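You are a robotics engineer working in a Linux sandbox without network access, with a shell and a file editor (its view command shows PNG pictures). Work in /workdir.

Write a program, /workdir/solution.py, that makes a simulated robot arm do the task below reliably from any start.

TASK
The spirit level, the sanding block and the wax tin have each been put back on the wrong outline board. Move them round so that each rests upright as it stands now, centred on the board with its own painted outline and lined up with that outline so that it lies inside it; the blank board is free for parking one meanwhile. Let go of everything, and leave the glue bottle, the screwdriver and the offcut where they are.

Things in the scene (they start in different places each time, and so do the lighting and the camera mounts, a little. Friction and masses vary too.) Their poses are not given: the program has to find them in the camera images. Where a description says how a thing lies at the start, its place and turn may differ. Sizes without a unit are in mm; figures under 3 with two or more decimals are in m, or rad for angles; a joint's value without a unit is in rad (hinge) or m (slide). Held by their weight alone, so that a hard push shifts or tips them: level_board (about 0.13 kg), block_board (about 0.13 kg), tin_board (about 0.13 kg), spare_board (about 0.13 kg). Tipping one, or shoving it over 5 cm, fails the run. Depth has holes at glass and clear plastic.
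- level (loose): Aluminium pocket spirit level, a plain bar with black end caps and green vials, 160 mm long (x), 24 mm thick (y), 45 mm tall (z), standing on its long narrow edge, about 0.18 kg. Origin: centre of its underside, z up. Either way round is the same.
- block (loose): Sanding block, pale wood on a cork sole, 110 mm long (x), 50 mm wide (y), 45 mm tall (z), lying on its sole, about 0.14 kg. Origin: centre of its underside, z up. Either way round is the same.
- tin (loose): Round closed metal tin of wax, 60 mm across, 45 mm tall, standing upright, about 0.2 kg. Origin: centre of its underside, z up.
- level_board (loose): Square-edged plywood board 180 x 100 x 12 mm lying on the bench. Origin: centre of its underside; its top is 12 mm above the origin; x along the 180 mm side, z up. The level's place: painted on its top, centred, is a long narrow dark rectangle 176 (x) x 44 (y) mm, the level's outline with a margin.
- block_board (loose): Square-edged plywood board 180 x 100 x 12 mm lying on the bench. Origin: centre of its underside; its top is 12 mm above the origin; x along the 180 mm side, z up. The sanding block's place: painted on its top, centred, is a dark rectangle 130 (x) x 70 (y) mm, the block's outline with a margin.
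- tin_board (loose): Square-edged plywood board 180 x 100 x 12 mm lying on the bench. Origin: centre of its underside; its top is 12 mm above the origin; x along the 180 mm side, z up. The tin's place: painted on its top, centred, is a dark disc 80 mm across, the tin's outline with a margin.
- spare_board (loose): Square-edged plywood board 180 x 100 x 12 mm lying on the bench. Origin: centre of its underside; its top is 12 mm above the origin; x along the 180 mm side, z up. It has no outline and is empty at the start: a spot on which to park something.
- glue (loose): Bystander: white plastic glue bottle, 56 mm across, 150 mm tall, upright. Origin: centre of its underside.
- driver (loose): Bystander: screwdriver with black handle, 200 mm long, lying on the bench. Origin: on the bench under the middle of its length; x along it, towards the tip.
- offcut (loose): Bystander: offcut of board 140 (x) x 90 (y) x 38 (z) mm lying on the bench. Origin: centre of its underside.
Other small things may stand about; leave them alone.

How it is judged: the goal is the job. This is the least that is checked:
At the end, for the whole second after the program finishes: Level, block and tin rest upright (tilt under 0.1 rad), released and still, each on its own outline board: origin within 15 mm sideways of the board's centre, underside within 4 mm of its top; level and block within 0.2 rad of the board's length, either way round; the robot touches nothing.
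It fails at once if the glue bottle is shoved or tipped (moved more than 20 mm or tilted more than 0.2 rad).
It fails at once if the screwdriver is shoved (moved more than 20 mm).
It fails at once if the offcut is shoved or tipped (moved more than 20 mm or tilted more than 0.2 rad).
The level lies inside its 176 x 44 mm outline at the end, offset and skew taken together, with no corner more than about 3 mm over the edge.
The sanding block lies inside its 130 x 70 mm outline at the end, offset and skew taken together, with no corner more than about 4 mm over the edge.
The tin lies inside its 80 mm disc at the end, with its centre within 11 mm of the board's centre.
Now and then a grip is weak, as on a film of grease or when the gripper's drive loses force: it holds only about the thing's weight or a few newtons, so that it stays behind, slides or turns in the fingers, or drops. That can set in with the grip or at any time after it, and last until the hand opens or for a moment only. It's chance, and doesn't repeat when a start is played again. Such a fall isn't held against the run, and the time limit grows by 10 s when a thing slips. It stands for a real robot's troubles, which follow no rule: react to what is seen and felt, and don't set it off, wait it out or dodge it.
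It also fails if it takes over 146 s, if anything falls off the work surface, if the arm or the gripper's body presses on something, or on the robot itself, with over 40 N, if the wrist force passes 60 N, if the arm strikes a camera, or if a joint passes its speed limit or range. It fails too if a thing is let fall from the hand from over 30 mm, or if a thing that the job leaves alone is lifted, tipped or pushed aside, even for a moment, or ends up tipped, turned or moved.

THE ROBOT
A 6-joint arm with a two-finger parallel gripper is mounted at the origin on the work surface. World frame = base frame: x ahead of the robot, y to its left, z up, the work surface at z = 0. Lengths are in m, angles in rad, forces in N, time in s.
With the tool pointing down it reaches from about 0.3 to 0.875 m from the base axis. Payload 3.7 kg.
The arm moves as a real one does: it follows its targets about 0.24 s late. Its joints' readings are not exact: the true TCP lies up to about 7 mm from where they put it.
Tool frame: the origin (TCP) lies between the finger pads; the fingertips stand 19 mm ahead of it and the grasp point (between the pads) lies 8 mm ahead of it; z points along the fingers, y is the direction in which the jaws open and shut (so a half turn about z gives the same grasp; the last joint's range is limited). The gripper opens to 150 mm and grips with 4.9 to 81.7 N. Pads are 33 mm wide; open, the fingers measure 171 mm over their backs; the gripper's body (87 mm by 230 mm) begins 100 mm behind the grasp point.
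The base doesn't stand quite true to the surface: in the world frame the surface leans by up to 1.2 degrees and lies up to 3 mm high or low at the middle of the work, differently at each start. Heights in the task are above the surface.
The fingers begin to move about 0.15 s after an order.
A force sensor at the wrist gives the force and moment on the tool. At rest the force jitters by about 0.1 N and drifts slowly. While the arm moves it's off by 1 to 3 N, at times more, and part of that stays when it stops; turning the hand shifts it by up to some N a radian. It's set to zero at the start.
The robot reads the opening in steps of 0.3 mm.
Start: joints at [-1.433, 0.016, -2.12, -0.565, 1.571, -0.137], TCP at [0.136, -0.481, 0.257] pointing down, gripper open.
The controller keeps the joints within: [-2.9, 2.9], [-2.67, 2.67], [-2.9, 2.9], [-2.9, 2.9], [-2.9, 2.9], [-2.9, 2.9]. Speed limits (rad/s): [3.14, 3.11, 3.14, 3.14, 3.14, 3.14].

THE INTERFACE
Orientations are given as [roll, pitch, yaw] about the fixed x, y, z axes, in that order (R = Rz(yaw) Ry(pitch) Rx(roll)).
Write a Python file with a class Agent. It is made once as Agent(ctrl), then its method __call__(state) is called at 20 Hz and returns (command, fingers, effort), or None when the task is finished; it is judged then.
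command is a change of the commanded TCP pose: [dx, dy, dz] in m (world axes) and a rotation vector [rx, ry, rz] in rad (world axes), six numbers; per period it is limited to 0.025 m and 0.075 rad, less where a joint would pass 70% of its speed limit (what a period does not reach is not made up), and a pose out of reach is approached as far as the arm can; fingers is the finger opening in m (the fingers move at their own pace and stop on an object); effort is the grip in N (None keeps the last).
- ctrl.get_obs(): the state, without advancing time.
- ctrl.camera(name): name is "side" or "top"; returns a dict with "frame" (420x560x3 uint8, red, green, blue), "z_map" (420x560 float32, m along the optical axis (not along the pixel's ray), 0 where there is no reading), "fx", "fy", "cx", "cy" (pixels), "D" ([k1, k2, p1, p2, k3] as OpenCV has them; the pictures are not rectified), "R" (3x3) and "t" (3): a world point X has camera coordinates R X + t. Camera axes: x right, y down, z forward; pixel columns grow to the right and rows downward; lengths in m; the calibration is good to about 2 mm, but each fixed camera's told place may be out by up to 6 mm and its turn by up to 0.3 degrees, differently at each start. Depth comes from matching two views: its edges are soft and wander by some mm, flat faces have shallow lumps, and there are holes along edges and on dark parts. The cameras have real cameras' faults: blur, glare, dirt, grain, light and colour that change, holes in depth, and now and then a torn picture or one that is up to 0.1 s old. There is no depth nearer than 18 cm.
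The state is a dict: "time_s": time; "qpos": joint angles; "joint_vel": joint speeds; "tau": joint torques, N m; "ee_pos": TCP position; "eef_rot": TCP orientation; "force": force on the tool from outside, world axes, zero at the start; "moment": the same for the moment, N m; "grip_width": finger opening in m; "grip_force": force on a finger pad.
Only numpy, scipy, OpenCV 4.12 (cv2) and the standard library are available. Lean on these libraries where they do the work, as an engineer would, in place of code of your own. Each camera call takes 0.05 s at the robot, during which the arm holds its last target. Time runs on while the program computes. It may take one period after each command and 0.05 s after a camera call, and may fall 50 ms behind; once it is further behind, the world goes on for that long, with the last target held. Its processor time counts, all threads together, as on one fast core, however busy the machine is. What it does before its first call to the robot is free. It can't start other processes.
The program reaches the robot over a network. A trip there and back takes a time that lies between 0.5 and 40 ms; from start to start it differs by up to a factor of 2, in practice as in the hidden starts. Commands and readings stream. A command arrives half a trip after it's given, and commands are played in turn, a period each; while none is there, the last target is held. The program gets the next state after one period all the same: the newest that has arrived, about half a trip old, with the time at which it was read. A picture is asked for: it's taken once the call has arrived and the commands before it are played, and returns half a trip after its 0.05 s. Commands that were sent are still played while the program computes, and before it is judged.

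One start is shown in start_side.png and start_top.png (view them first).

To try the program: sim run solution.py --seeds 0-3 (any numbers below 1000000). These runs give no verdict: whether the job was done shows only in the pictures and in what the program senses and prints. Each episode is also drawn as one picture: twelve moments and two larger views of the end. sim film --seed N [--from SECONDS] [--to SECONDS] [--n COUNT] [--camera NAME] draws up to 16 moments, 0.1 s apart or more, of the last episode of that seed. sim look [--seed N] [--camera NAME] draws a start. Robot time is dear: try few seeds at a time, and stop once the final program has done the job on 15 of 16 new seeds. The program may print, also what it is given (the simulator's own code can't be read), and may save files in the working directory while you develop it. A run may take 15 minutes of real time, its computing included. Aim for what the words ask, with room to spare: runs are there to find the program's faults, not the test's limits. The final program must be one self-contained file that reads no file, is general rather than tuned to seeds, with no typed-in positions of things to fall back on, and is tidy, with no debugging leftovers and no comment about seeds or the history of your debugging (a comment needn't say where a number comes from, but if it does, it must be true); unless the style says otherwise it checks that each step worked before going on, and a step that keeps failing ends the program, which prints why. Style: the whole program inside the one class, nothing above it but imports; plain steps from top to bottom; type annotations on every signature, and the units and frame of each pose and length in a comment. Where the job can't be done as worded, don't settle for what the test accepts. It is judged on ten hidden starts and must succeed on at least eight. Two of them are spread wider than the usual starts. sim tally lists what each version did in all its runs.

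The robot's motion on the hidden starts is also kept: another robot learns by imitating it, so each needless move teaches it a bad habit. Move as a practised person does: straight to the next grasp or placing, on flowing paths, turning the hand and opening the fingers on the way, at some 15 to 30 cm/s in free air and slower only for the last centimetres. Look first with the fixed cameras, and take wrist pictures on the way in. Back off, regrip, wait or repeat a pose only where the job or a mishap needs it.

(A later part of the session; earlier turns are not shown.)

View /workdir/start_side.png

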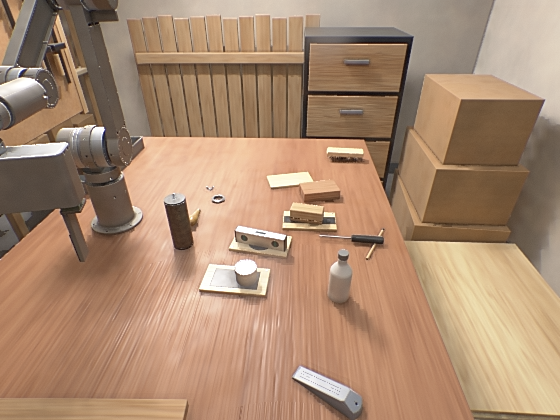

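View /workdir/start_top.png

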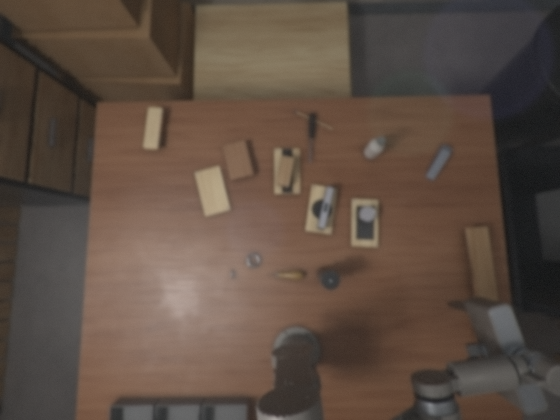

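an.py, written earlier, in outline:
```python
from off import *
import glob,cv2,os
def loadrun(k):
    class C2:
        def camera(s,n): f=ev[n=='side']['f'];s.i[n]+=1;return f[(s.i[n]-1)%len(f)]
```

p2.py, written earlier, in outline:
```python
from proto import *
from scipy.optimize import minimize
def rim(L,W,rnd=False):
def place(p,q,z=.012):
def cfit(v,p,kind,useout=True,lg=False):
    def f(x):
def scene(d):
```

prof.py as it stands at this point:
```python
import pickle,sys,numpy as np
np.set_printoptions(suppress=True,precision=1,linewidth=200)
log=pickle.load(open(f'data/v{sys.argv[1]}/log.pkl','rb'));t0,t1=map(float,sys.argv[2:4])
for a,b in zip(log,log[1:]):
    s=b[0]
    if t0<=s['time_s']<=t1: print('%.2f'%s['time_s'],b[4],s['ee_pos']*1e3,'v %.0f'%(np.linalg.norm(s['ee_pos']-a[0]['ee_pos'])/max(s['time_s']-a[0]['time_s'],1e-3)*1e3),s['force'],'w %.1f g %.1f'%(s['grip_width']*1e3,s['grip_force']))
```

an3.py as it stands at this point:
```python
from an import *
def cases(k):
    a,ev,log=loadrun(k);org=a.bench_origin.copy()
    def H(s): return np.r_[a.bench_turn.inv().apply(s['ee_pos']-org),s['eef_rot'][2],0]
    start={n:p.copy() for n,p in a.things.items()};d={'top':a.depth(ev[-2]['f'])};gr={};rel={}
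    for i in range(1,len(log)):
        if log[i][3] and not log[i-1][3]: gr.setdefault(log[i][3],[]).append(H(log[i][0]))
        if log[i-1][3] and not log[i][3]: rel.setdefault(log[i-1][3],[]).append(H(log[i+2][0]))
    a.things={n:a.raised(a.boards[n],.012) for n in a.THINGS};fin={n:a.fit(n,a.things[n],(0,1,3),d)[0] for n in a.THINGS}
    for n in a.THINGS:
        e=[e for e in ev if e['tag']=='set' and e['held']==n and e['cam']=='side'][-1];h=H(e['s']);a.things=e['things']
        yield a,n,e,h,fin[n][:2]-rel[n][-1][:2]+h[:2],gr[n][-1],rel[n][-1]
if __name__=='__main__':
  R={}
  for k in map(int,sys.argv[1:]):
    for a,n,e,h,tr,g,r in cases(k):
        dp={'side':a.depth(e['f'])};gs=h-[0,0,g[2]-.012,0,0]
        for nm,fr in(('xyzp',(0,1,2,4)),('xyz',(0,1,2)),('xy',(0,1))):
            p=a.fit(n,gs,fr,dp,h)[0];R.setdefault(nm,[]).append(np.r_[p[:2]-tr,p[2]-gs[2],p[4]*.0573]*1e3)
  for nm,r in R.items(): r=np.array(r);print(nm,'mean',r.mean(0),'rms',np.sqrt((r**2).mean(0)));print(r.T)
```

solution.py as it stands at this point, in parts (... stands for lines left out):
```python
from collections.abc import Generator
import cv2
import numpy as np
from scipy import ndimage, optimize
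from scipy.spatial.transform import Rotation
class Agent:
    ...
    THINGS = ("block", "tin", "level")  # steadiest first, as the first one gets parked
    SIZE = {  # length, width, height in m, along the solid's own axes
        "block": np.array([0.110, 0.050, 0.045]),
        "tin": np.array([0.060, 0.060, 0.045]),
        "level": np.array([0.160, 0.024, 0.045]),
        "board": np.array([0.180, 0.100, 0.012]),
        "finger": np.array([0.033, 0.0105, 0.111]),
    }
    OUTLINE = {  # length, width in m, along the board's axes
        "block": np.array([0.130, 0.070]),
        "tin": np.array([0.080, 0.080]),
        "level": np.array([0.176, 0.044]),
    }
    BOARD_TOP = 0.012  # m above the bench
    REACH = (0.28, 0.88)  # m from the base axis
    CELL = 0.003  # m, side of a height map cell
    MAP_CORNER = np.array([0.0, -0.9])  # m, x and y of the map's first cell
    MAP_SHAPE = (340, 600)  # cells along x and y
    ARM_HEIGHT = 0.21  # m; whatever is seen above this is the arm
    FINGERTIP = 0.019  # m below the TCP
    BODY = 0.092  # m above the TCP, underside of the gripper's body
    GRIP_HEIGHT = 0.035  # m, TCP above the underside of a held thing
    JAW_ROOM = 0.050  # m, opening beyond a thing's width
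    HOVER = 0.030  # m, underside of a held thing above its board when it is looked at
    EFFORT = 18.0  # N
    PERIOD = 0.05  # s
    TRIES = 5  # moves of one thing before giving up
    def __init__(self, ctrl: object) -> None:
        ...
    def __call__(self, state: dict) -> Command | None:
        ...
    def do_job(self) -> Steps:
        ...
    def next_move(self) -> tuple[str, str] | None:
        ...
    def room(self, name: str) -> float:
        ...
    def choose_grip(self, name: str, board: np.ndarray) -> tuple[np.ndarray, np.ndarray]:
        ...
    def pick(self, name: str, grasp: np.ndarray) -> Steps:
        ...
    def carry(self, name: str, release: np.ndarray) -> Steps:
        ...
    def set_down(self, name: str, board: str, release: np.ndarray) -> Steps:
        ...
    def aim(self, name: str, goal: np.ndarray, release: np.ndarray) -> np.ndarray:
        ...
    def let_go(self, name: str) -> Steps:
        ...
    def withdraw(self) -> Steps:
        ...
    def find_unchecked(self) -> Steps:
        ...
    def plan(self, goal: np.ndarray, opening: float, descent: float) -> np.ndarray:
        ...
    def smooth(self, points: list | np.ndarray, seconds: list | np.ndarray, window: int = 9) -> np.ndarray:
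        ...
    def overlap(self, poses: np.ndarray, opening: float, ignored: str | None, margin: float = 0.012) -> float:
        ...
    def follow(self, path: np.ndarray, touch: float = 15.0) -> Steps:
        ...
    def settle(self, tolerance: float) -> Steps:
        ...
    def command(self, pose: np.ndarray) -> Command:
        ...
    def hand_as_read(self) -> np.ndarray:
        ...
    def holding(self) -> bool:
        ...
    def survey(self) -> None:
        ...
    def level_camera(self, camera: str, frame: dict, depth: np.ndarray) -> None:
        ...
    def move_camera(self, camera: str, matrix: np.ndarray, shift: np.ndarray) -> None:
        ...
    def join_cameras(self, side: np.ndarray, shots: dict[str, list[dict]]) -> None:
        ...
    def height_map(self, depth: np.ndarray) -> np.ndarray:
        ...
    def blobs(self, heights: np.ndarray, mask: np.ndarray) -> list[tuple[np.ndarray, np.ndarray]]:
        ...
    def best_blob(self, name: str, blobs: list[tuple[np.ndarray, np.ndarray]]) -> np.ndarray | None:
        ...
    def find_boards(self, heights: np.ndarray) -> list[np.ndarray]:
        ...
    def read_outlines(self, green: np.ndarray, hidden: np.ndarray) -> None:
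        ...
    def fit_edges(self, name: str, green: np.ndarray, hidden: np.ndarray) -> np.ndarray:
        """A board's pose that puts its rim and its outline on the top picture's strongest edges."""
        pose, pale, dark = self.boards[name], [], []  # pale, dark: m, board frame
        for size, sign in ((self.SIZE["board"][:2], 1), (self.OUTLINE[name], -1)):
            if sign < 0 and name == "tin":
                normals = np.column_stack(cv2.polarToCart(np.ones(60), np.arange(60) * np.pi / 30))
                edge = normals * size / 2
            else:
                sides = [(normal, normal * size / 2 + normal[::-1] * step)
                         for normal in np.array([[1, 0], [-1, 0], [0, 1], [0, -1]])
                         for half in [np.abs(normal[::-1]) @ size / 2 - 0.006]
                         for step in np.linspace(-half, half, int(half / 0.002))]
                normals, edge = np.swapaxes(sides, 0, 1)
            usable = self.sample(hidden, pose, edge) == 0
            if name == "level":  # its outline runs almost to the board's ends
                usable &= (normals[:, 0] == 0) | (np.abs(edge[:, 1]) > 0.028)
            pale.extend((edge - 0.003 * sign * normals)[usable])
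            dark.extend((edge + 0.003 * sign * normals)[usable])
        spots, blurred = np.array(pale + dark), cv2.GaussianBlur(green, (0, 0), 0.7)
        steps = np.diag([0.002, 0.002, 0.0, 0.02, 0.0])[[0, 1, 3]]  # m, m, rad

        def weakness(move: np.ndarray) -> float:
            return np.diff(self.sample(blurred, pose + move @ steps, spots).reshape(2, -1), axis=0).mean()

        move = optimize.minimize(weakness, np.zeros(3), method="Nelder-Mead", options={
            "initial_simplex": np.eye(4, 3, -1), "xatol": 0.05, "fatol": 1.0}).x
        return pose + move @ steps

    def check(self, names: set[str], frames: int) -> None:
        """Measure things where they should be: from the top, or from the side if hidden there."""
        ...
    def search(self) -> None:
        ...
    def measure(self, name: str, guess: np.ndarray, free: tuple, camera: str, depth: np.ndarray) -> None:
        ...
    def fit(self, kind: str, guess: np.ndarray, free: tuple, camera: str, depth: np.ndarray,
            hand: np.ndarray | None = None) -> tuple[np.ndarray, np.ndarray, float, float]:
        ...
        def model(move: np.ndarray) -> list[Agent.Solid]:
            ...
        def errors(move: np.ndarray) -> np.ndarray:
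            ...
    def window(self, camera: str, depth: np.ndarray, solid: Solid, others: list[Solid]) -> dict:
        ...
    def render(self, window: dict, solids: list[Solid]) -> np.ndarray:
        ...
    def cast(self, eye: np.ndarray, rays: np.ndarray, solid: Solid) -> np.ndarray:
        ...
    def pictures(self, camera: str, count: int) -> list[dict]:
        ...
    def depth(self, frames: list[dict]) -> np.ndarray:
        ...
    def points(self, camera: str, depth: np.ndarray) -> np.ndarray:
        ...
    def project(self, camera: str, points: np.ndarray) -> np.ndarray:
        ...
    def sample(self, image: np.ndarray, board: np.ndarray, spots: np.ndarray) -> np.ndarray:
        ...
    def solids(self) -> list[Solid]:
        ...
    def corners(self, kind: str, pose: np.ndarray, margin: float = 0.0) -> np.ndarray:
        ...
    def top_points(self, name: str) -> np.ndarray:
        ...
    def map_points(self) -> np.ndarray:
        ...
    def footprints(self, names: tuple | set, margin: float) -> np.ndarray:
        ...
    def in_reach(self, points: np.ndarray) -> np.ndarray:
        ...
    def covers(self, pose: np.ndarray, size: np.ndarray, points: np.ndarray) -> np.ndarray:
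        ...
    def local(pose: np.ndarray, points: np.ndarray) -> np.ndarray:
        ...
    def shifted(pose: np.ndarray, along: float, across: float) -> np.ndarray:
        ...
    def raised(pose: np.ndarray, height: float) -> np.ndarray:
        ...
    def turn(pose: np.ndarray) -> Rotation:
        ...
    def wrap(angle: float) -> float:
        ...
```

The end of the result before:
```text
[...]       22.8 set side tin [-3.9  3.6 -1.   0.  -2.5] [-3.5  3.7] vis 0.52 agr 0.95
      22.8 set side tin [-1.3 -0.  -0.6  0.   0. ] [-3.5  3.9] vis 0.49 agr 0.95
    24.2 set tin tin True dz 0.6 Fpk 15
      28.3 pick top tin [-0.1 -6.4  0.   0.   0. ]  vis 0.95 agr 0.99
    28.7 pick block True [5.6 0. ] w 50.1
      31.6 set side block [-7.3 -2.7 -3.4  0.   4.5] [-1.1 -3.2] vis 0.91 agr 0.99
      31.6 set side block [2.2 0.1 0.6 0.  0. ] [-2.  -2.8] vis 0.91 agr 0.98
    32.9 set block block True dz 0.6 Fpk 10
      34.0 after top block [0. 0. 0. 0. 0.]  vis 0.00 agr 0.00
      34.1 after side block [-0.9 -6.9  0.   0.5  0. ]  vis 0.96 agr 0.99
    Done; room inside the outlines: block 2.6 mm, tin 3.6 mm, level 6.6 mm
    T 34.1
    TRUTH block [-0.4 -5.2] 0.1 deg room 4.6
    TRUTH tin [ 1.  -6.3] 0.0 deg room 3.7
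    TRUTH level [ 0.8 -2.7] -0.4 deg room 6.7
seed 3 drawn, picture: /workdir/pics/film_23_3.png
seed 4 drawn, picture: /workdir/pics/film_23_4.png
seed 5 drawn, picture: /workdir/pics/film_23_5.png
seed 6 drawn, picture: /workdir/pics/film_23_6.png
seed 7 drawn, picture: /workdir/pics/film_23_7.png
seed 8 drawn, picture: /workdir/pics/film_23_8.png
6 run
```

```bash
cd /workdir; cat > an4.py <<'E'
from an import *
from scipy import ndimage,optimize
import copy
def edges(a,kind,pose,cam):
    L,W,H=a.SIZE[kind];P=[];T=[]
    if kind=='tin':
        t=np.arange(0,6.28,.12)
        for z in(0,H):P+=list(np.c_[L/2*np.cos(t),L/2*np.sin(t),0*t+z]);T+=list(np.c_[-np.sin(t),np.cos(t),0*t])
        d=a.local(pose,a.cameras[cam]['eye']);d/=np.linalg.norm(d)
        for s in(1,-1):
            for z in np.arange(.003,H,.004):P.append([-d[1]*s*L/2,d[0]*s*L/2,z]);T.append([0,0,1])
    else:
        c=(np.array(list(np.ndindex(2,2,2)))-[.5,.5,0])*[L,W,H]
        for i in range(8):
            for b in(1,2,4):
                if not i&b:
                    n=np.linalg.norm(c[i|b]-c[i]);
                    for u in np.arange(.003,n-.002,.004):P.append(c[i]+(c[i|b]-c[i])*u/n);T.append((c[i|b]-c[i])/n)
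    return np.array(P),np.array(T,float)
def efit(a,kind,pose,cam,rgb,occ=(),free=(0,1,3),pw=.5,depth=None):
    P,T=edges(a,kind,pose,cam);v=a.cameras[cam];R=a.turn(pose);X=R.apply(P)+pose[:3];r=np.float32((X-v['eye']).T)
    ok=np.min([a.cast(v['eye'],r,s) for s in[(kind,pose),*occ]],0)>.998
    uv=a.project(cam,X)
    if depth is not None:
        z=np.linalg.solve(v['axes'],r)[2];dm=ndimage.minimum_filter(np.where(depth>0,depth,9),3);ok&=dm[tuple(np.rint(uv[:,::-1]).astype(int).T)]>z-.06
    t=a.project(cam,X+R.apply(T)*.001)-uv;n=np.c_[-t[:,1],t[:,0]]/np.linalg.norm(t,axis=1)[:,None];P,n=P[ok],n[ok]
    g=cv2.GaussianBlur(np.float32(rgb),(0,0),.6);free=[i for i in free if kind!='tin' or i!=3];st=np.diag([.002,.002,.002,.02,.02])[free]
    def f(x):
        p=pose+x@st;uv=a.project(cam,a.turn(p).apply(P)+p[:3]);q=np.float32([uv+.7*n,uv-.7*n])
        s=cv2.remap(g,q,None,cv2.INTER_LINEAR);return -np.mean(np.linalg.norm(s[0]-s[1],axis=1)**pw)
    G=np.zeros((49,len(free)));G[:,:2]=np.mgrid[-3:4,-3:4].reshape(2,-1).T*.8;x0=G[np.argmin([f(x) for x in G])]
    x=optimize.minimize(f,x0,method='Nelder-Mead',options=dict(initial_simplex=x0+.7*np.eye(len(free)+1,len(free),-1),xatol=.05,fatol=1)).x
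    return pose+x@st
def rgb(f): return np.median([x['frame'] for x in f],0)
def regis(a,ev):
    im=rgb(ev[1]['f']);dp=a.depth(ev[1]['f'])
    from p2 import cfit
    v=a.cameras['side'];Ai=np.linalg.inv(v['axes'])
    import p2;p2.proj=lambda v,X:a.project('side',X)
    vv=dict(rgb=np.float32(im),P=np.nan_to_num(a.points('side',dp)),z=dp)
    seen=np.array([cfit(vv,b[:4],None if k=='spare' else k)[:2] for k,b in a.boards.items()]);kn=np.array([b[:2] for b in a.boards.values()])
    m=cv2.estimateAffinePartial2D(seen,kn,ransacReprojThreshold=.1)[0];M=np.diag([1,1,np.hypot(*m[0,:2])]);M[:2,:2]=m[:,:2];a.move_camera('side',M,np.r_[m[:,2],0])
    return (seen-kn).mean(0)*1e3
if __name__=='__main__':
  R={}
  for k in range(9):
    a,ev,log=loadrun(k);print(k,'colour reg shift',regis(a,ev))
    for w,(et,es) in enumerate(((ev[0],ev[1]),(ev[-2],ev[-1]))):
        if w:a.things={n:a.raised(a.boards[n],.012) for n in a.THINGS}
        dt,ds=a.depth(et['f']),a.depth(es['f'])
        for n in a.THINGS:
            td=a.fit(n,a.things[n],(0,1,3),'top',dt)[0];sd=a.fit(n,td,(0,1,3),'side',ds)[0]
            tc=efit(a,n,td,'top',rgb(et['f']));sc=efit(a,n,sd,'side',rgb(es['f']),depth=ds)
            for nm,d in(('td-sc',td-sc),('tc-sc',tc-sc),('td-tc',td-tc),('sd-sc',sd-sc),('td-sd',td-sd)):R.setdefault((n,w,nm),[]).append(d[[0,1,3]]*[1e3,1e3,57.3])
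  for k in sorted(R):r=np.array(R[k]);print(k,'mean',r.mean(0),'sd',r.std(0),'max',abs(r).max(0))
E
OMP_NUM_THREADS=1 python3 an4.py; python3 prof.py 6 31.0 34.3
```

```text
0 colour reg shift [-1.5 -2.4]
1 colour reg shift [ 0.2 -0.3]
2 colour reg shift [-0.4 -0.6]
3 colour reg shift [-1.2 -0.9]
4 colour reg shift [ 1.  -1.8]
5 colour reg shift [-1.5 -1.8]
6 colour reg shift [-0.8 -1.7]
7 colour reg shift [ 1.  -0.8]
8 colour reg shift [-1.3 -1.2]
('block', 0, 'sd-sc') mean [0.4 1.1 0.3] sd [1.3 2.5 2.8] max [2.4 5.7 6. ]
('block', 0, 'tc-sc') mean [-0.4  0.3 -0. ] sd [2.1 3.6 2.2] max [4.2 6.1 4.1]
('block', 0, 'td-sc') mean [-0.2  0.9  0.7] sd [0.9 1.7 1. ] max [1.8 5.1 2.4]
('block', 0, 'td-sd') mean [-0.6 -0.2  0.5] sd [1.4 2.7 2.2] max [2.8 6.2 5.6]
('block', 0, 'td-tc') mean [0.2 0.6 0.8] sd [2.2 4.  2.6] max [5.  6.2 4.9]
('block', 1, 'sd-sc') mean [ 1.   1.2 -0.6] sd [1.4 2.4 2.4] max [3.  6.2 5.1]
('block', 1, 'tc-sc') mean [-2.6  1.6 -0. ] sd [5.  2.7 1.8] max [11.4  4.9  3.5]
('block', 1, 'td-sc') mean [-1.1  1.4  0.3] sd [2.  2.6 1.6] max [3.6 6.  2.6]
('block', 1, 'td-sd') mean [-2.   0.2  0.9] sd [1.2 1.1 2.8] max [3.6 2.4 6.7]
('block', 1, 'td-tc') mean [ 1.5 -0.3  0.3] sd [4.4 2.4 1.4] max [11.5  4.4  2.4]
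('level', 0, 'sd-sc') mean [0.1 0.7 0.5] sd [2.  1.3 0.9] max [3.3 3.4 1.9]
('level', 0, 'tc-sc') mean [ 0.6  1.2 -0.2] sd [5.3 3.  1. ] max [12.8  6.5  1.5]
('level', 0, 'td-sc') mean [-0.2 -0.6 -0.2] sd [2.9 0.6 1.1] max [4.5 1.6 2.1]
('level', 0, 'td-sd') mean [-0.3 -1.3 -0.7] sd [1.7 1.2 1.1] max [3.2 4.  2.8]
('level', 0, 'td-tc') mean [-0.7 -1.8 -0. ] sd [4.1 3.  1.3] max [9.9 6.3 2.8]
('level', 1, 'sd-sc') mean [ 0.2  2.8 -0.3] sd [2.5 5.1 1.2] max [ 4.6 11.2  2.2]
('level', 1, 'tc-sc') mean [-1.1  1.1 -0.1] sd [5.  4.7 0.9] max [9.  8.2 1.7]
('level', 1, 'td-sc') mean [-0.3  1.5 -0.2] sd [2.2 4.7 1. ] max [ 3.7 11.5  1.9]
('level', 1, 'td-sd') mean [-0.5 -1.3  0.1] sd [1.6 1.5 1.1] max [3.7 4.  2. ]
('level', 1, 'td-tc') mean [ 0.8  0.4 -0.1] sd [4.3 2.4 0.9] max [9.4 4.1 2.5]
('tin', 0, 'sd-sc') mean [0.6 1.2 0. ] sd [1.2 1.8 0. ] max [3.3 4.3 0. ]
('tin', 0, 'tc-sc') mean [2.6 0.2 0. ] sd [2.1 3.8 0. ] max [6.1 7.8 0. ]
('tin', 0, 'td-sc') mean [-0.2 -0.7  0. ] sd [1.  2.2 0. ] max [2.4 4.4 0. ]
('tin', 0, 'td-sd') mean [-0.8 -1.9  0. ] sd [1.4 1.9 0. ] max [2.8 4.4 0. ]
('tin', 0, 'td-tc') mean [-2.8 -0.9  0. ] sd [2.1 2.4 0. ] max [6.9 5.8 0. ]
('tin', 1, 'sd-sc') mean [-1.2  3.6  0. ] sd [1.7 3.8 0. ] max [3.2 9.9 0. ]
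('tin', 1, 'tc-sc') mean [-0.6  6.6  0. ] sd [6.5 4.9 0. ] max [17.3 14.2  0. ]
('tin', 1, 'td-sc') mean [-0.2  2.4  0. ] sd [1.7 3.9 0. ] max [2.9 9.  0. ]
('tin', 1, 'td-sd') mean [ 1.  -1.2  0. ] sd [1.2 1.7 0. ] max [2.6 4.7 0. ]
('tin', 1, 'td-tc') mean [ 0.4 -4.3  0. ] sd [6.2 5.4 0. ] max [15.5 10.6  0. ]
31.04 pick [490.8 411.1  52.2] v 5 [-1.8 -0.7  0.4] w 79.3 g 0.0
31.09 pick [490.7 411.1  52. ] v 4 [-1.9 -0.7  0.3] w 70.6 g 0.0
31.14 pick [490.7 411.1  51.8] v 3 [-1.8 -0.9 -0.1] w 62.0 g 0.0
31.19 pick [490.6 411.2  51.7] v 4 [-2.1  0.   0.4] w 53.0 g 0.5
31.24 carry [490.6 411.3  51.7] v 1 [-2.5 -1.9  2.1] w 50.1 g 18.0
31.29 carry [490.6 411.3  51.7] v 0 [-2.8 -1.8  2.5] w 50.1 g 18.0
31.34 carry [490.6 411.3  51.7] v 0 [-2.9 -1.8  2.6] w 50.1 g 18.0
31.39 carry [490.6 411.3  51.7] v 0 [-2.9 -1.9  2.5] w 50.1 g 18.0
31.44 carry [490.6 411.2  51.7] v 0 [-1.9 -0.6  0.3] w 50.1 g 12.2
31.49 carry [490.6 411.2  51.7] v 1 [-1.2 -0.  -0.1] w 50.1 g 11.0
31.54 carry [490.2 411.   51.8] v 11 [-2.  -1.5 -1.7] w 50.1 g 10.8
31.59 carry [489.5 410.5  52.8] v 25 [-2.6 -1.1 -2.5] w 50.1 g 10.8
31.64 carry [489.1 410.2  55.2] v 50 [-2.8 -0.4 -1.9] w 50.1 g 10.8
31.69 carry [489.1 410.2  59.3] v 81 [-2.4  0.4 -2.3] w 50.1 g 10.8
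31.74 carry [489.5 410.1  64.7] v 108 [-2.9 -0.1 -1.5] w 50.1 g 10.8
31.79 carry [490.6 409.3  70.8] v 126 [-4.2  0.1 -0.1] w 50.1 g 10.8
31.84 carry [492.3 407.2  77. ] v 136 [-2.  -0.8 -0.6] w 49.5 g 10.0
31.89 carry [494.8 403.6  83.1] v 151 [-2.1 -0.3  1.7] w 31.9 g 0.0
31.94 carry [498.  398.4  88.7] v 164 [-3.7  0.9  0.3] w 14.3 g 0.0
31.99 carry [501.3 391.6  93.1] v 176 [-2.8 -0.1  1.1] w 5.1 g 0.0
32.04 carry [504.2 384.6  96.3] v 164 [-1.  -0.   1.4] w 1.8 g 0.0
32.09 carry [506.3 378.9  98.4] v 128 [-0.2 -0.4  1.2] w 0.6 g 0.0
32.14 carry [507.6 374.8 100. ] v 91 [-0.8 -0.8  0.1] w 0.6 g 0.0
32.19 carry [508.3 372.1 101.7] v 65 [-2.2 -0.6 -0.3] w 0.6 g 0.0
32.24 carry [508.4 370.3 103.7] v 55 [-1.6 -1.3 -0.6] w 0.6 g 0.0
32.29 carry [508.2 369.  106.6] v 64 [-2.8 -1.3 -0.6] w 0.6 g 0.0
32.34 carry [508.3 368.4 110.9] v 87 [-2.2 -1.9  1.1] w 0.6 g 0.0
32.39 carry [508.8 368.2 116.5] v 111 [-1.6 -1.2  0.5] w 0.6 g 0.0
32.44 carry [509.4 368.3 122.5] v 122 [-2.4 -0.3  0.5] w 0.6 g 0.0
32.49 carry [510.  368.4 128.4] v 117 [-1.3 -0.7  1. ] w 0.6 g 0.0
32.54 pick [510.5 368.5 133.3] v 99 [-1.7 -1.   0.6] w 0.6 g 0.0
32.84 pick [510.1 367.6 142.5] v 31 [-1.7 -0.   0.3] w 0.6 g 0.0
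32.89 pick [510.1 367.5 142.7] v 5 [-1.7 -0.2 -0. ] w 0.6 g 0.0
32.94 pick [510.1 367.5 142.9] v 4 [-1.6 -0.5 -0.2] w 0.6 g 0.0
32.99 pick [510.1 367.5 143. ] v 1 [-1.8 -0.3 -0.1] w 0.6 g 0.0
33.04 pick [510.1 367.6 143. ] v 1 [-1.6 -0.6  0.5] w 0.6 g 0.0
33.09 pick [510.3 368.4 142.9] v 16 [-1.  -0.9  0.7] w 0.6 g 0.0
33.14 pick [510.  370.  141.6] v 42 [-1.5 -1.   0.9] w 0.6 g 0.0
33.19 pick [508.8 372.4 138.4] v 82 [-2.1 -0.9  1.7] w 0.6 g 0.0
33.24 pick [506.7 375.4 133.4] v 125 [-1.5 -1.2  1.7] w 0.6 g 0.0
33.29 pick [503.9 379.1 126.9] v 158 [-2.5 -0.3  1.5] w 0.6 g 0.0
33.34 pick [501.  382.9 119.6] v 176 [-2.7 -1.   0.1] w 3.3 g 0.0
33.39 pick [498.1 386.8 112. ] v 180 [-3.  -0.9 -0.8] w 10.1 g 0.0
33.44 pick [495.5 390.3 104.3] v 176 [-2.8 -1.7 -0.5] w 18.2 g 0.0
33.49 pick [493.3 393.3  96.9] v 167 [-2.4  0.5  0.1] w 26.8 g 0.0
33.54 pick [491.6 395.6  89.7] v 155 [-1.3  0.5 -0.7] w 35.5 g 0.0
33.59 pick [490.3 397.3  82.9] v 143 [-3.3 -0.2  0.4] w 44.4 g 0.0
33.64 pick [489.6 399.3  77.5] v 116 [-27.2  -5.4  49.3] w 53.3 g 25.7
33.69 pick [490.5 404.2  76. ] v 104 [-14.    0.7  37.6] w 62.0 g 18.4
33.74 pick [490.4 406.8  73.6] v 70 [-11.9   8.5  33.1] w 70.9 g 17.8
33.79 pick [490.2 406.4  72.2] v 30 [-2.5  7.9 16.1] w 79.9 g 8.9
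33.84 pick [489.8 403.4  71.3] v 62 [0.5 0.7 2.9] w 88.8 g 1.3
33.89 pick [488.7 401.1  70.9] v 53 [-1.1 -0.8  0.2] w 96.0 g 0.0
33.94 pick [488.  400.   72.1] v 34 [-1.3 -0.4 -0. ] w 98.6 g 0.0
33.99 pick [487.9 399.3  74.3] v 47 [-2.3  0.2  0.1] w 99.5 g 0.0
34.04 pick [487.9 398.8  77.5] v 63 [-1.8 -0.5 -0.3] w 99.8 g 0.0
34.09 pick [488.1 398.6  81.7] v 85 [-2.  -0.9 -0.7] w 99.8 g 0.0
34.14 pick [488.6 398.6  87.1] v 108 [-1.5 -0.5 -0.9] w 99.8 g 0.0
34.19 pick [489.1 398.7  93.5] v 129 [-2.2 -1.3 -0.3] w 100.1 g 0.0
34.24 pick [489.5 398.8 100.6] v 142 [-1.1 -1.5 -0.9] w 100.1 g 0.0
34.29 pick [489.8 398.9 108. ] v 149 [-1.4 -0.7 -1.8] w 100.1 g 0.0
```

```bash
cd /workdir; cat > an3.py <<'E'
from an import *
from scipy import ndimage
def lumps(a,cam,dp,sig):
    v=a.cameras[cam];rays=np.float32(v['rays']@v['axes'].T).reshape(-1,3).T.copy()
    m=np.minimum.reduce([np.where(rays[2]<0,-v['eye'][2]/rays[2],9)]+[a.cast(v['eye'],rays,s) for s in a.solids()]).reshape(dp.shape).astype(np.float32)
    r=dp-cv2.GaussianBlur(m,(0,0),1);ok=(dp>0)&(abs(r)<.012)&(ndimage.morphological_gradient(m,5)<.045)
    return cv2.GaussianBlur(np.where(ok,r,0),(0,0),sig)/(cv2.GaussianBlur(ok*1.,(0,0),sig)+.1)
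def cases(k):
    a,ev,log=loadrun(k);org=a.bench_origin.copy();a.L=lumps(a,'side',a.depth(ev[1]['f']),3)
    def H(s): return np.r_[a.bench_turn.inv().apply(s['ee_pos']-org),s['eef_rot'][2],0]
    start={n:p.copy() for n,p in a.things.items()};d=a.depth(ev[-2]['f']);gr={};rel={}
    for i in range(1,len(log)):
        if log[i][3] and not log[i-1][3]: gr.setdefault(log[i][3],[]).append(H(log[i][0]))
        if log[i-1][3] and not log[i][3]: rel.setdefault(log[i-1][3],[]).append(H(log[i+2][0]))
    a.things={n:a.raised(a.boards[n],.012) for n in a.THINGS};fin={n:a.fit(n,a.things[n],(0,1,3),'top',d)[0] for n in a.THINGS}
    for n in ('level','tin','block'):
        e=[e for e in ev if e['tag']=='set' and e['held']==n and e['cam']=='side'][-1];h=H(e['s']);a.things=e['things']
        h[2]+=.0015
        yield a,n,e,h,fin[n][:2]-rel[n][-1][:2]+h[:2],gr[n][-1],rel[n][-1],a.local(rel[n][-1],fin[n]),a.local(gr[n][-1],start[n])
if __name__=='__main__':
  R={};T=[]
  for k in map(int,sys.argv[1:]):
    for a,n,e,h,tr,g,r,lo,lg in cases(k):
        dp=a.depth(e['f']);gs=h-[0,0,g[2]-.012,0,0];zt=h[2]-(r[2]-.012)
        print(k,n,'pick',g[:2]*1e3,'yaw %.0f'%(g[3]*57.3),'place',r[:2]*1e3,'yaw %.0f'%(r[3]*57.3),'across %.1f'%(lo[1]*1e3),'' if n=='block' else 'd along %.1f'%((lo[0]-lg[0])*1e3),'dz %.1f'%((r[2]-g[2])*1e3))
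        for nm,fr,d in(('xyz',(0,1,2),dp),('xy',(0,1),dp),('xyz L',(0,1,2),np.where(dp>0,dp-a.L,0)),('xy L',(0,1),np.where(dp>0,dp-a.L,0))):
            p=a.fit(n,gs,fr,'side',d,h)[0];R.setdefault(nm,[]).append(np.r_[p[:2]-tr,p[2]-zt]*1e3)
        if k in(5,7) and n=='tin':
          for e2 in [e]:
            for f in e2['f']:
              u=a.project('side',h[None,:3])[0].astype(int);sl=np.s_[u[1]-50:u[1]+50,u[0]-50:u[0]+50]
              hh=cv2.applyColorMap(np.uint8(np.clip(np.nan_to_num(a.points('side',f['z_map'])[...,2])/.15*255,0,255)),cv2.COLORMAP_TURBO)
              T.append(cv2.resize(np.vstack([f['frame'][sl][...,::-1],hh[sl]]),None,fx=3.5,fy=3.5))
  for nm,r in R.items(): r=np.array(r);print(nm,'mean',r.mean(0),'sd',r.std(0),'by thing',r.reshape(-1,3,3).mean(0).ravel(),r.reshape(-1,3,3).std(0).ravel())
  print(np.array(R['xyz']).T)
  if T:cv2.imwrite('a.png',np.hstack(T))
E
OMP_NUM_THREADS=1 python3 an3.py 0 1 2 3 4 5 6 7 8; python3 prof.py 5 20.3 21.9
```

View /workdir/a.png

```text
0 level pick [625.8 149.4] yaw -4 place [557.9 356.9] yaw 18 across -0.6 d along 2.7 dz -0.8
0 tin pick [519.4 -48. ] yaw 18 place [632.2 159.5] yaw 18 across -2.1 d along 3.2 dz 1.3
0 block pick [ 354.8 -226.4] yaw 20 place [509.7 -51.4] yaw -3 across 1.2  dz -0.7
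1 level pick [ 574.8 -282.9] yaw -29 place [531.3 122.7] yaw -19 across 0.2 d along 1.7 dz -0.6
1 tin pick [597.8 292.5] yaw -19 place [ 587.1 -285.7] yaw -19 across -0.4 d along -4.0 dz 1.2
1 block pick [545.9 -50.5] yaw -22 place [590.  284.7] yaw 9 across -2.6  dz -1.0
2 level pick [ 510.9 -338.6] yaw -14 place [522.1  47. ] yaw -16 across -0.4 d along 3.3 dz -0.3
2 tin pick [ 660.8 -130. ] yaw -16 place [ 521.  -331.6] yaw -16 across -3.1 d along -2.1 dz 1.1
2 block pick [481.1 392.7] yaw 7 place [ 644. -130.] yaw -18 across -1.9  dz -0.1
3 level pick [ 545.1 -338. ] yaw 9 place [498.5 444.9] yaw -17 across -4.3 d along 9.2 dz -1.3
3 tin pick [520.3 -15.8] yaw -17 place [ 560.  -340.1] yaw -17 across -6.1 d along -3.5 dz 0.1
3 block pick [556.6 206. ] yaw 4 place [514.3  -3.5] yaw -14 across -3.6  dz -3.9
4 level pick [ 458.9 -420. ] yaw 12 place [474.2 196. ] yaw 3 across -6.1 d along 5.5 dz 2.8
4 tin pick [ 504.  -158.3] yaw 3 place [ 458.6 -411.8] yaw 3 across -6.6 d along -2.6 dz -1.4
4 block pick [367.5 395.6] yaw 14 place [ 502.7 -161.8] yaw -14 across -5.2  dz -2.2
5 level pick [603.4 236.5] yaw -16 place [ 376.  -257.4] yaw -9 across -2.4 d along -5.5 dz 1.6
5 tin pick [537.8  21.3] yaw -9 place [604.4 252.1] yaw -9 across -3.2 d along 3.6 dz -1.1
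5 block pick [ 638.4 -126.7] yaw 7 place [521.1  40.8] yaw -18 across -2.2  dz 0.2
6 level pick [ 419.5 -428.1] yaw 5 place [ 635.6 -106.7] yaw -5 across -3.7 d along 5.2 dz -0.0
6 tin pick [540.3 197.2] yaw -5 place [ 421.1 -428. ] yaw -5 across -1.5 d along -3.4 dz -1.2
6 block pick [491.5 390.1] yaw 20 place [577.8 198.7] yaw -7 across -3.3  dz -0.6
7 level pick [575.6 330.1] yaw -16 place [ 515.6 -135.2] yaw -11 across -8.0 d along -5.0 dz 0.5
7 tin pick [659.  144.9] yaw -11 place [572.8 323.2] yaw -11 across -4.9 d along 0.6 dz 0.3
7 block pick [671.5 149. ] yaw 8 place [672.7 154.3] yaw 13 across -7.7  dz -0.1
8 level pick [ 433.9 -336.5] yaw -18 place [ 445.5 -165.1] yaw 11 across -8.4 d along -3.3 dz 0.4
8 tin pick [676.   47.9] yaw 11 place [ 435.1 -340.8] yaw 11 across -8.1 d along -4.2 dz -0.3
8 block pick [365.3 381.2] yaw 6 place [676.9  46.2] yaw -5 across -11.9  dz -0.4
xyz mean [-0.3  0.6  1. ] sd [2.4 3.5 3.5] by thing [ 0.5 -0.   1.8 -2.2  0.2  2.9  0.8  1.7 -1.6] [2.1 1.  1.3 1.9 5.3 4.8 1.9 2.2 0.9]
xy mean [-0.3  1.6 -0.2] sd [2.5 2.7 1.3] by thing [ 0.6  1.6  0.3 -2.4  1.9  0.   0.8  1.4 -1. ] [2.1 1.4 1.2 1.8 4.  1.  2.  1.8 1.2]
xyz L mean [-0.3  0.5  1. ] sd [2.4 2.5 3. ] by thing [ 0.6 -0.5  2.  -2.4  1.4  2.1  0.9  0.6 -1. ] [2.1 1.6 1.6 1.8 3.1 4.1 1.8 2.3 1.3]
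xy L mean [-0.3  1.7 -0.2] sd [2.4 2.  1.3] by thing [ 0.6  1.3  0.3 -2.4  2.9  0.   0.9  0.9 -1. ] [2.1 1.5 1.2 1.7 2.3 1.  1.9 1.5 1.2]
[[ -1.8  -4.8   2.    4.3  -2.3   2.6  -1.9  -1.1   2.5   1.2  -5.5  -1.7   2.1  -1.1  -0.2   0.5  -0.3   0.2  -1.8  -3.9  -0.7   2.5  -0.    4.2  -0.4  -1.2  -1.2]
 [ -0.6   1.4  -1.7  -1.1   2.3   3.4   0.3   2.3   2.4  -0.9   1.   -1.4  -0.9   4.3   2.1   1.8  -4.    0.7   0.8   1.4   0.9   1.3 -12.9   5.4  -0.9   6.4   3.6]
 [ -0.3  -0.1  -0.9   0.6   2.   -2.1   1.5  -0.6  -0.8   2.5   0.3  -2.4   3.4   0.9  -1.    0.2  12.7  -1.9   2.1   0.2  -0.1   3.8  10.9  -3.3   2.3  -0.3  -1.7]]
20.30 carry [595.7 231.2  95.7] v 148 [-0.2  1.1 -2.6] w 59.6 g 18.0
20.35 carry [596.4 236.1  92.1] v 122 [ 0.7 -1.  -2.5] w 59.6 g 18.0
20.40 carry [596.8 239.5  88.5] v 100 [ 0.3  0.1 -2.8] w 59.6 g 18.0
20.45 set [597.2 241.9  85.5] v 77 [-0.6 -0.2 -2.7] w 59.6 g 18.0
20.50 set [597.6 243.4  83.1] v 57 [-0.  -0.2 -2.6] w 59.6 g 18.0
20.55 set [597.9 244.5  81.5] v 39 [-0.7 -0.4 -2.4] w 59.6 g 18.0
20.60 set [598.4 245.3  80.4] v 29 [-0.3 -0.4 -2.4] w 59.6 g 18.0
20.65 set [598.9 245.9  79.4] v 26 [-0.4 -1.5 -2.6] w 59.6 g 18.0
20.70 set [599.2 246.4  78.1] v 28 [-0.3 -1.7 -3. ] w 59.6 g 18.0
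20.93 set [599.7 247.6  71.2] v 30 [-0.2 -0.9 -2.4] w 59.6 g 18.0
20.98 set [599.8 247.7  70.5] v 13 [-0.  -1.  -2.1] w 59.6 g 18.0
21.03 set [599.9 247.9  69.9] v 14 [-0.6 -1.  -1.4] w 59.6 g 18.0
21.08 set [600.  248.2  68.8] v 23 [-0.3 -0.9 -1.4] w 59.6 g 18.0
21.13 set [599.9 248.5  67. ] v 36 [ 0.2 -1.3 -1.7] w 59.6 g 18.0
21.18 set [599.7 248.8  64.7] v 47 [ 0.2 -1.2 -0.9] w 59.6 g 18.0
21.23 set [599.5 249.2  62. ] v 55 [ 0.3 -0.7 -2. ] w 59.6 g 18.0
21.28 set [599.2 249.6  59.1] v 58 [ 0.1 -0.6 -1.8] w 59.6 g 18.0
21.33 set [599.  250.   56.2] v 59 [ 1.   0.3 -1.1] w 59.6 g 18.0
21.38 set [598.9 250.4  53.2] v 59 [ 0.9 -0.4 -1.3] w 59.6 g 18.0
21.43 set [598.8 250.9  50.3] v 59 [-0.  -1.7 -2.5] w 59.6 g 18.0
21.48 set [599.5 251.4  48.5] v 41 [-8.1 -3.7 29.9] w 59.6 g 18.0
21.53 set [601.4 252.1  48.5] v 40 [-7.5 -4.4 26.9] w 59.6 g 18.0
21.58 set [602.5 252.6  48.4] v 24 [-9.  -4.4 33.3] w 59.6 g 18.0
21.63 set [602.8 252.7  48.4] v 6 [-6.3 -3.7 24.2] w 59.6 g 18.0
21.68 set [602.7 252.7  48.5] v 3 [ 3.2 -0.6 11.4] w 59.6 g 18.0
21.73 set [601.3 252.5  47.5] v 33 [-0.6 -0.7 -0.2] w 62.6 g 0.0
21.78 pick [599.9 252.1  46.4] v 37 [-0.3 -0.6  0.4] w 69.4 g 0.0
21.83 pick [599.3 252.   46.2] v 13 [ 0.1 -0.7 -0.1] w 77.5 g 0.0
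21.88 pick [599.1 252.   46.5] v 7 [-0.4 -0.6  0.1] w 86.1 g 0.0
```

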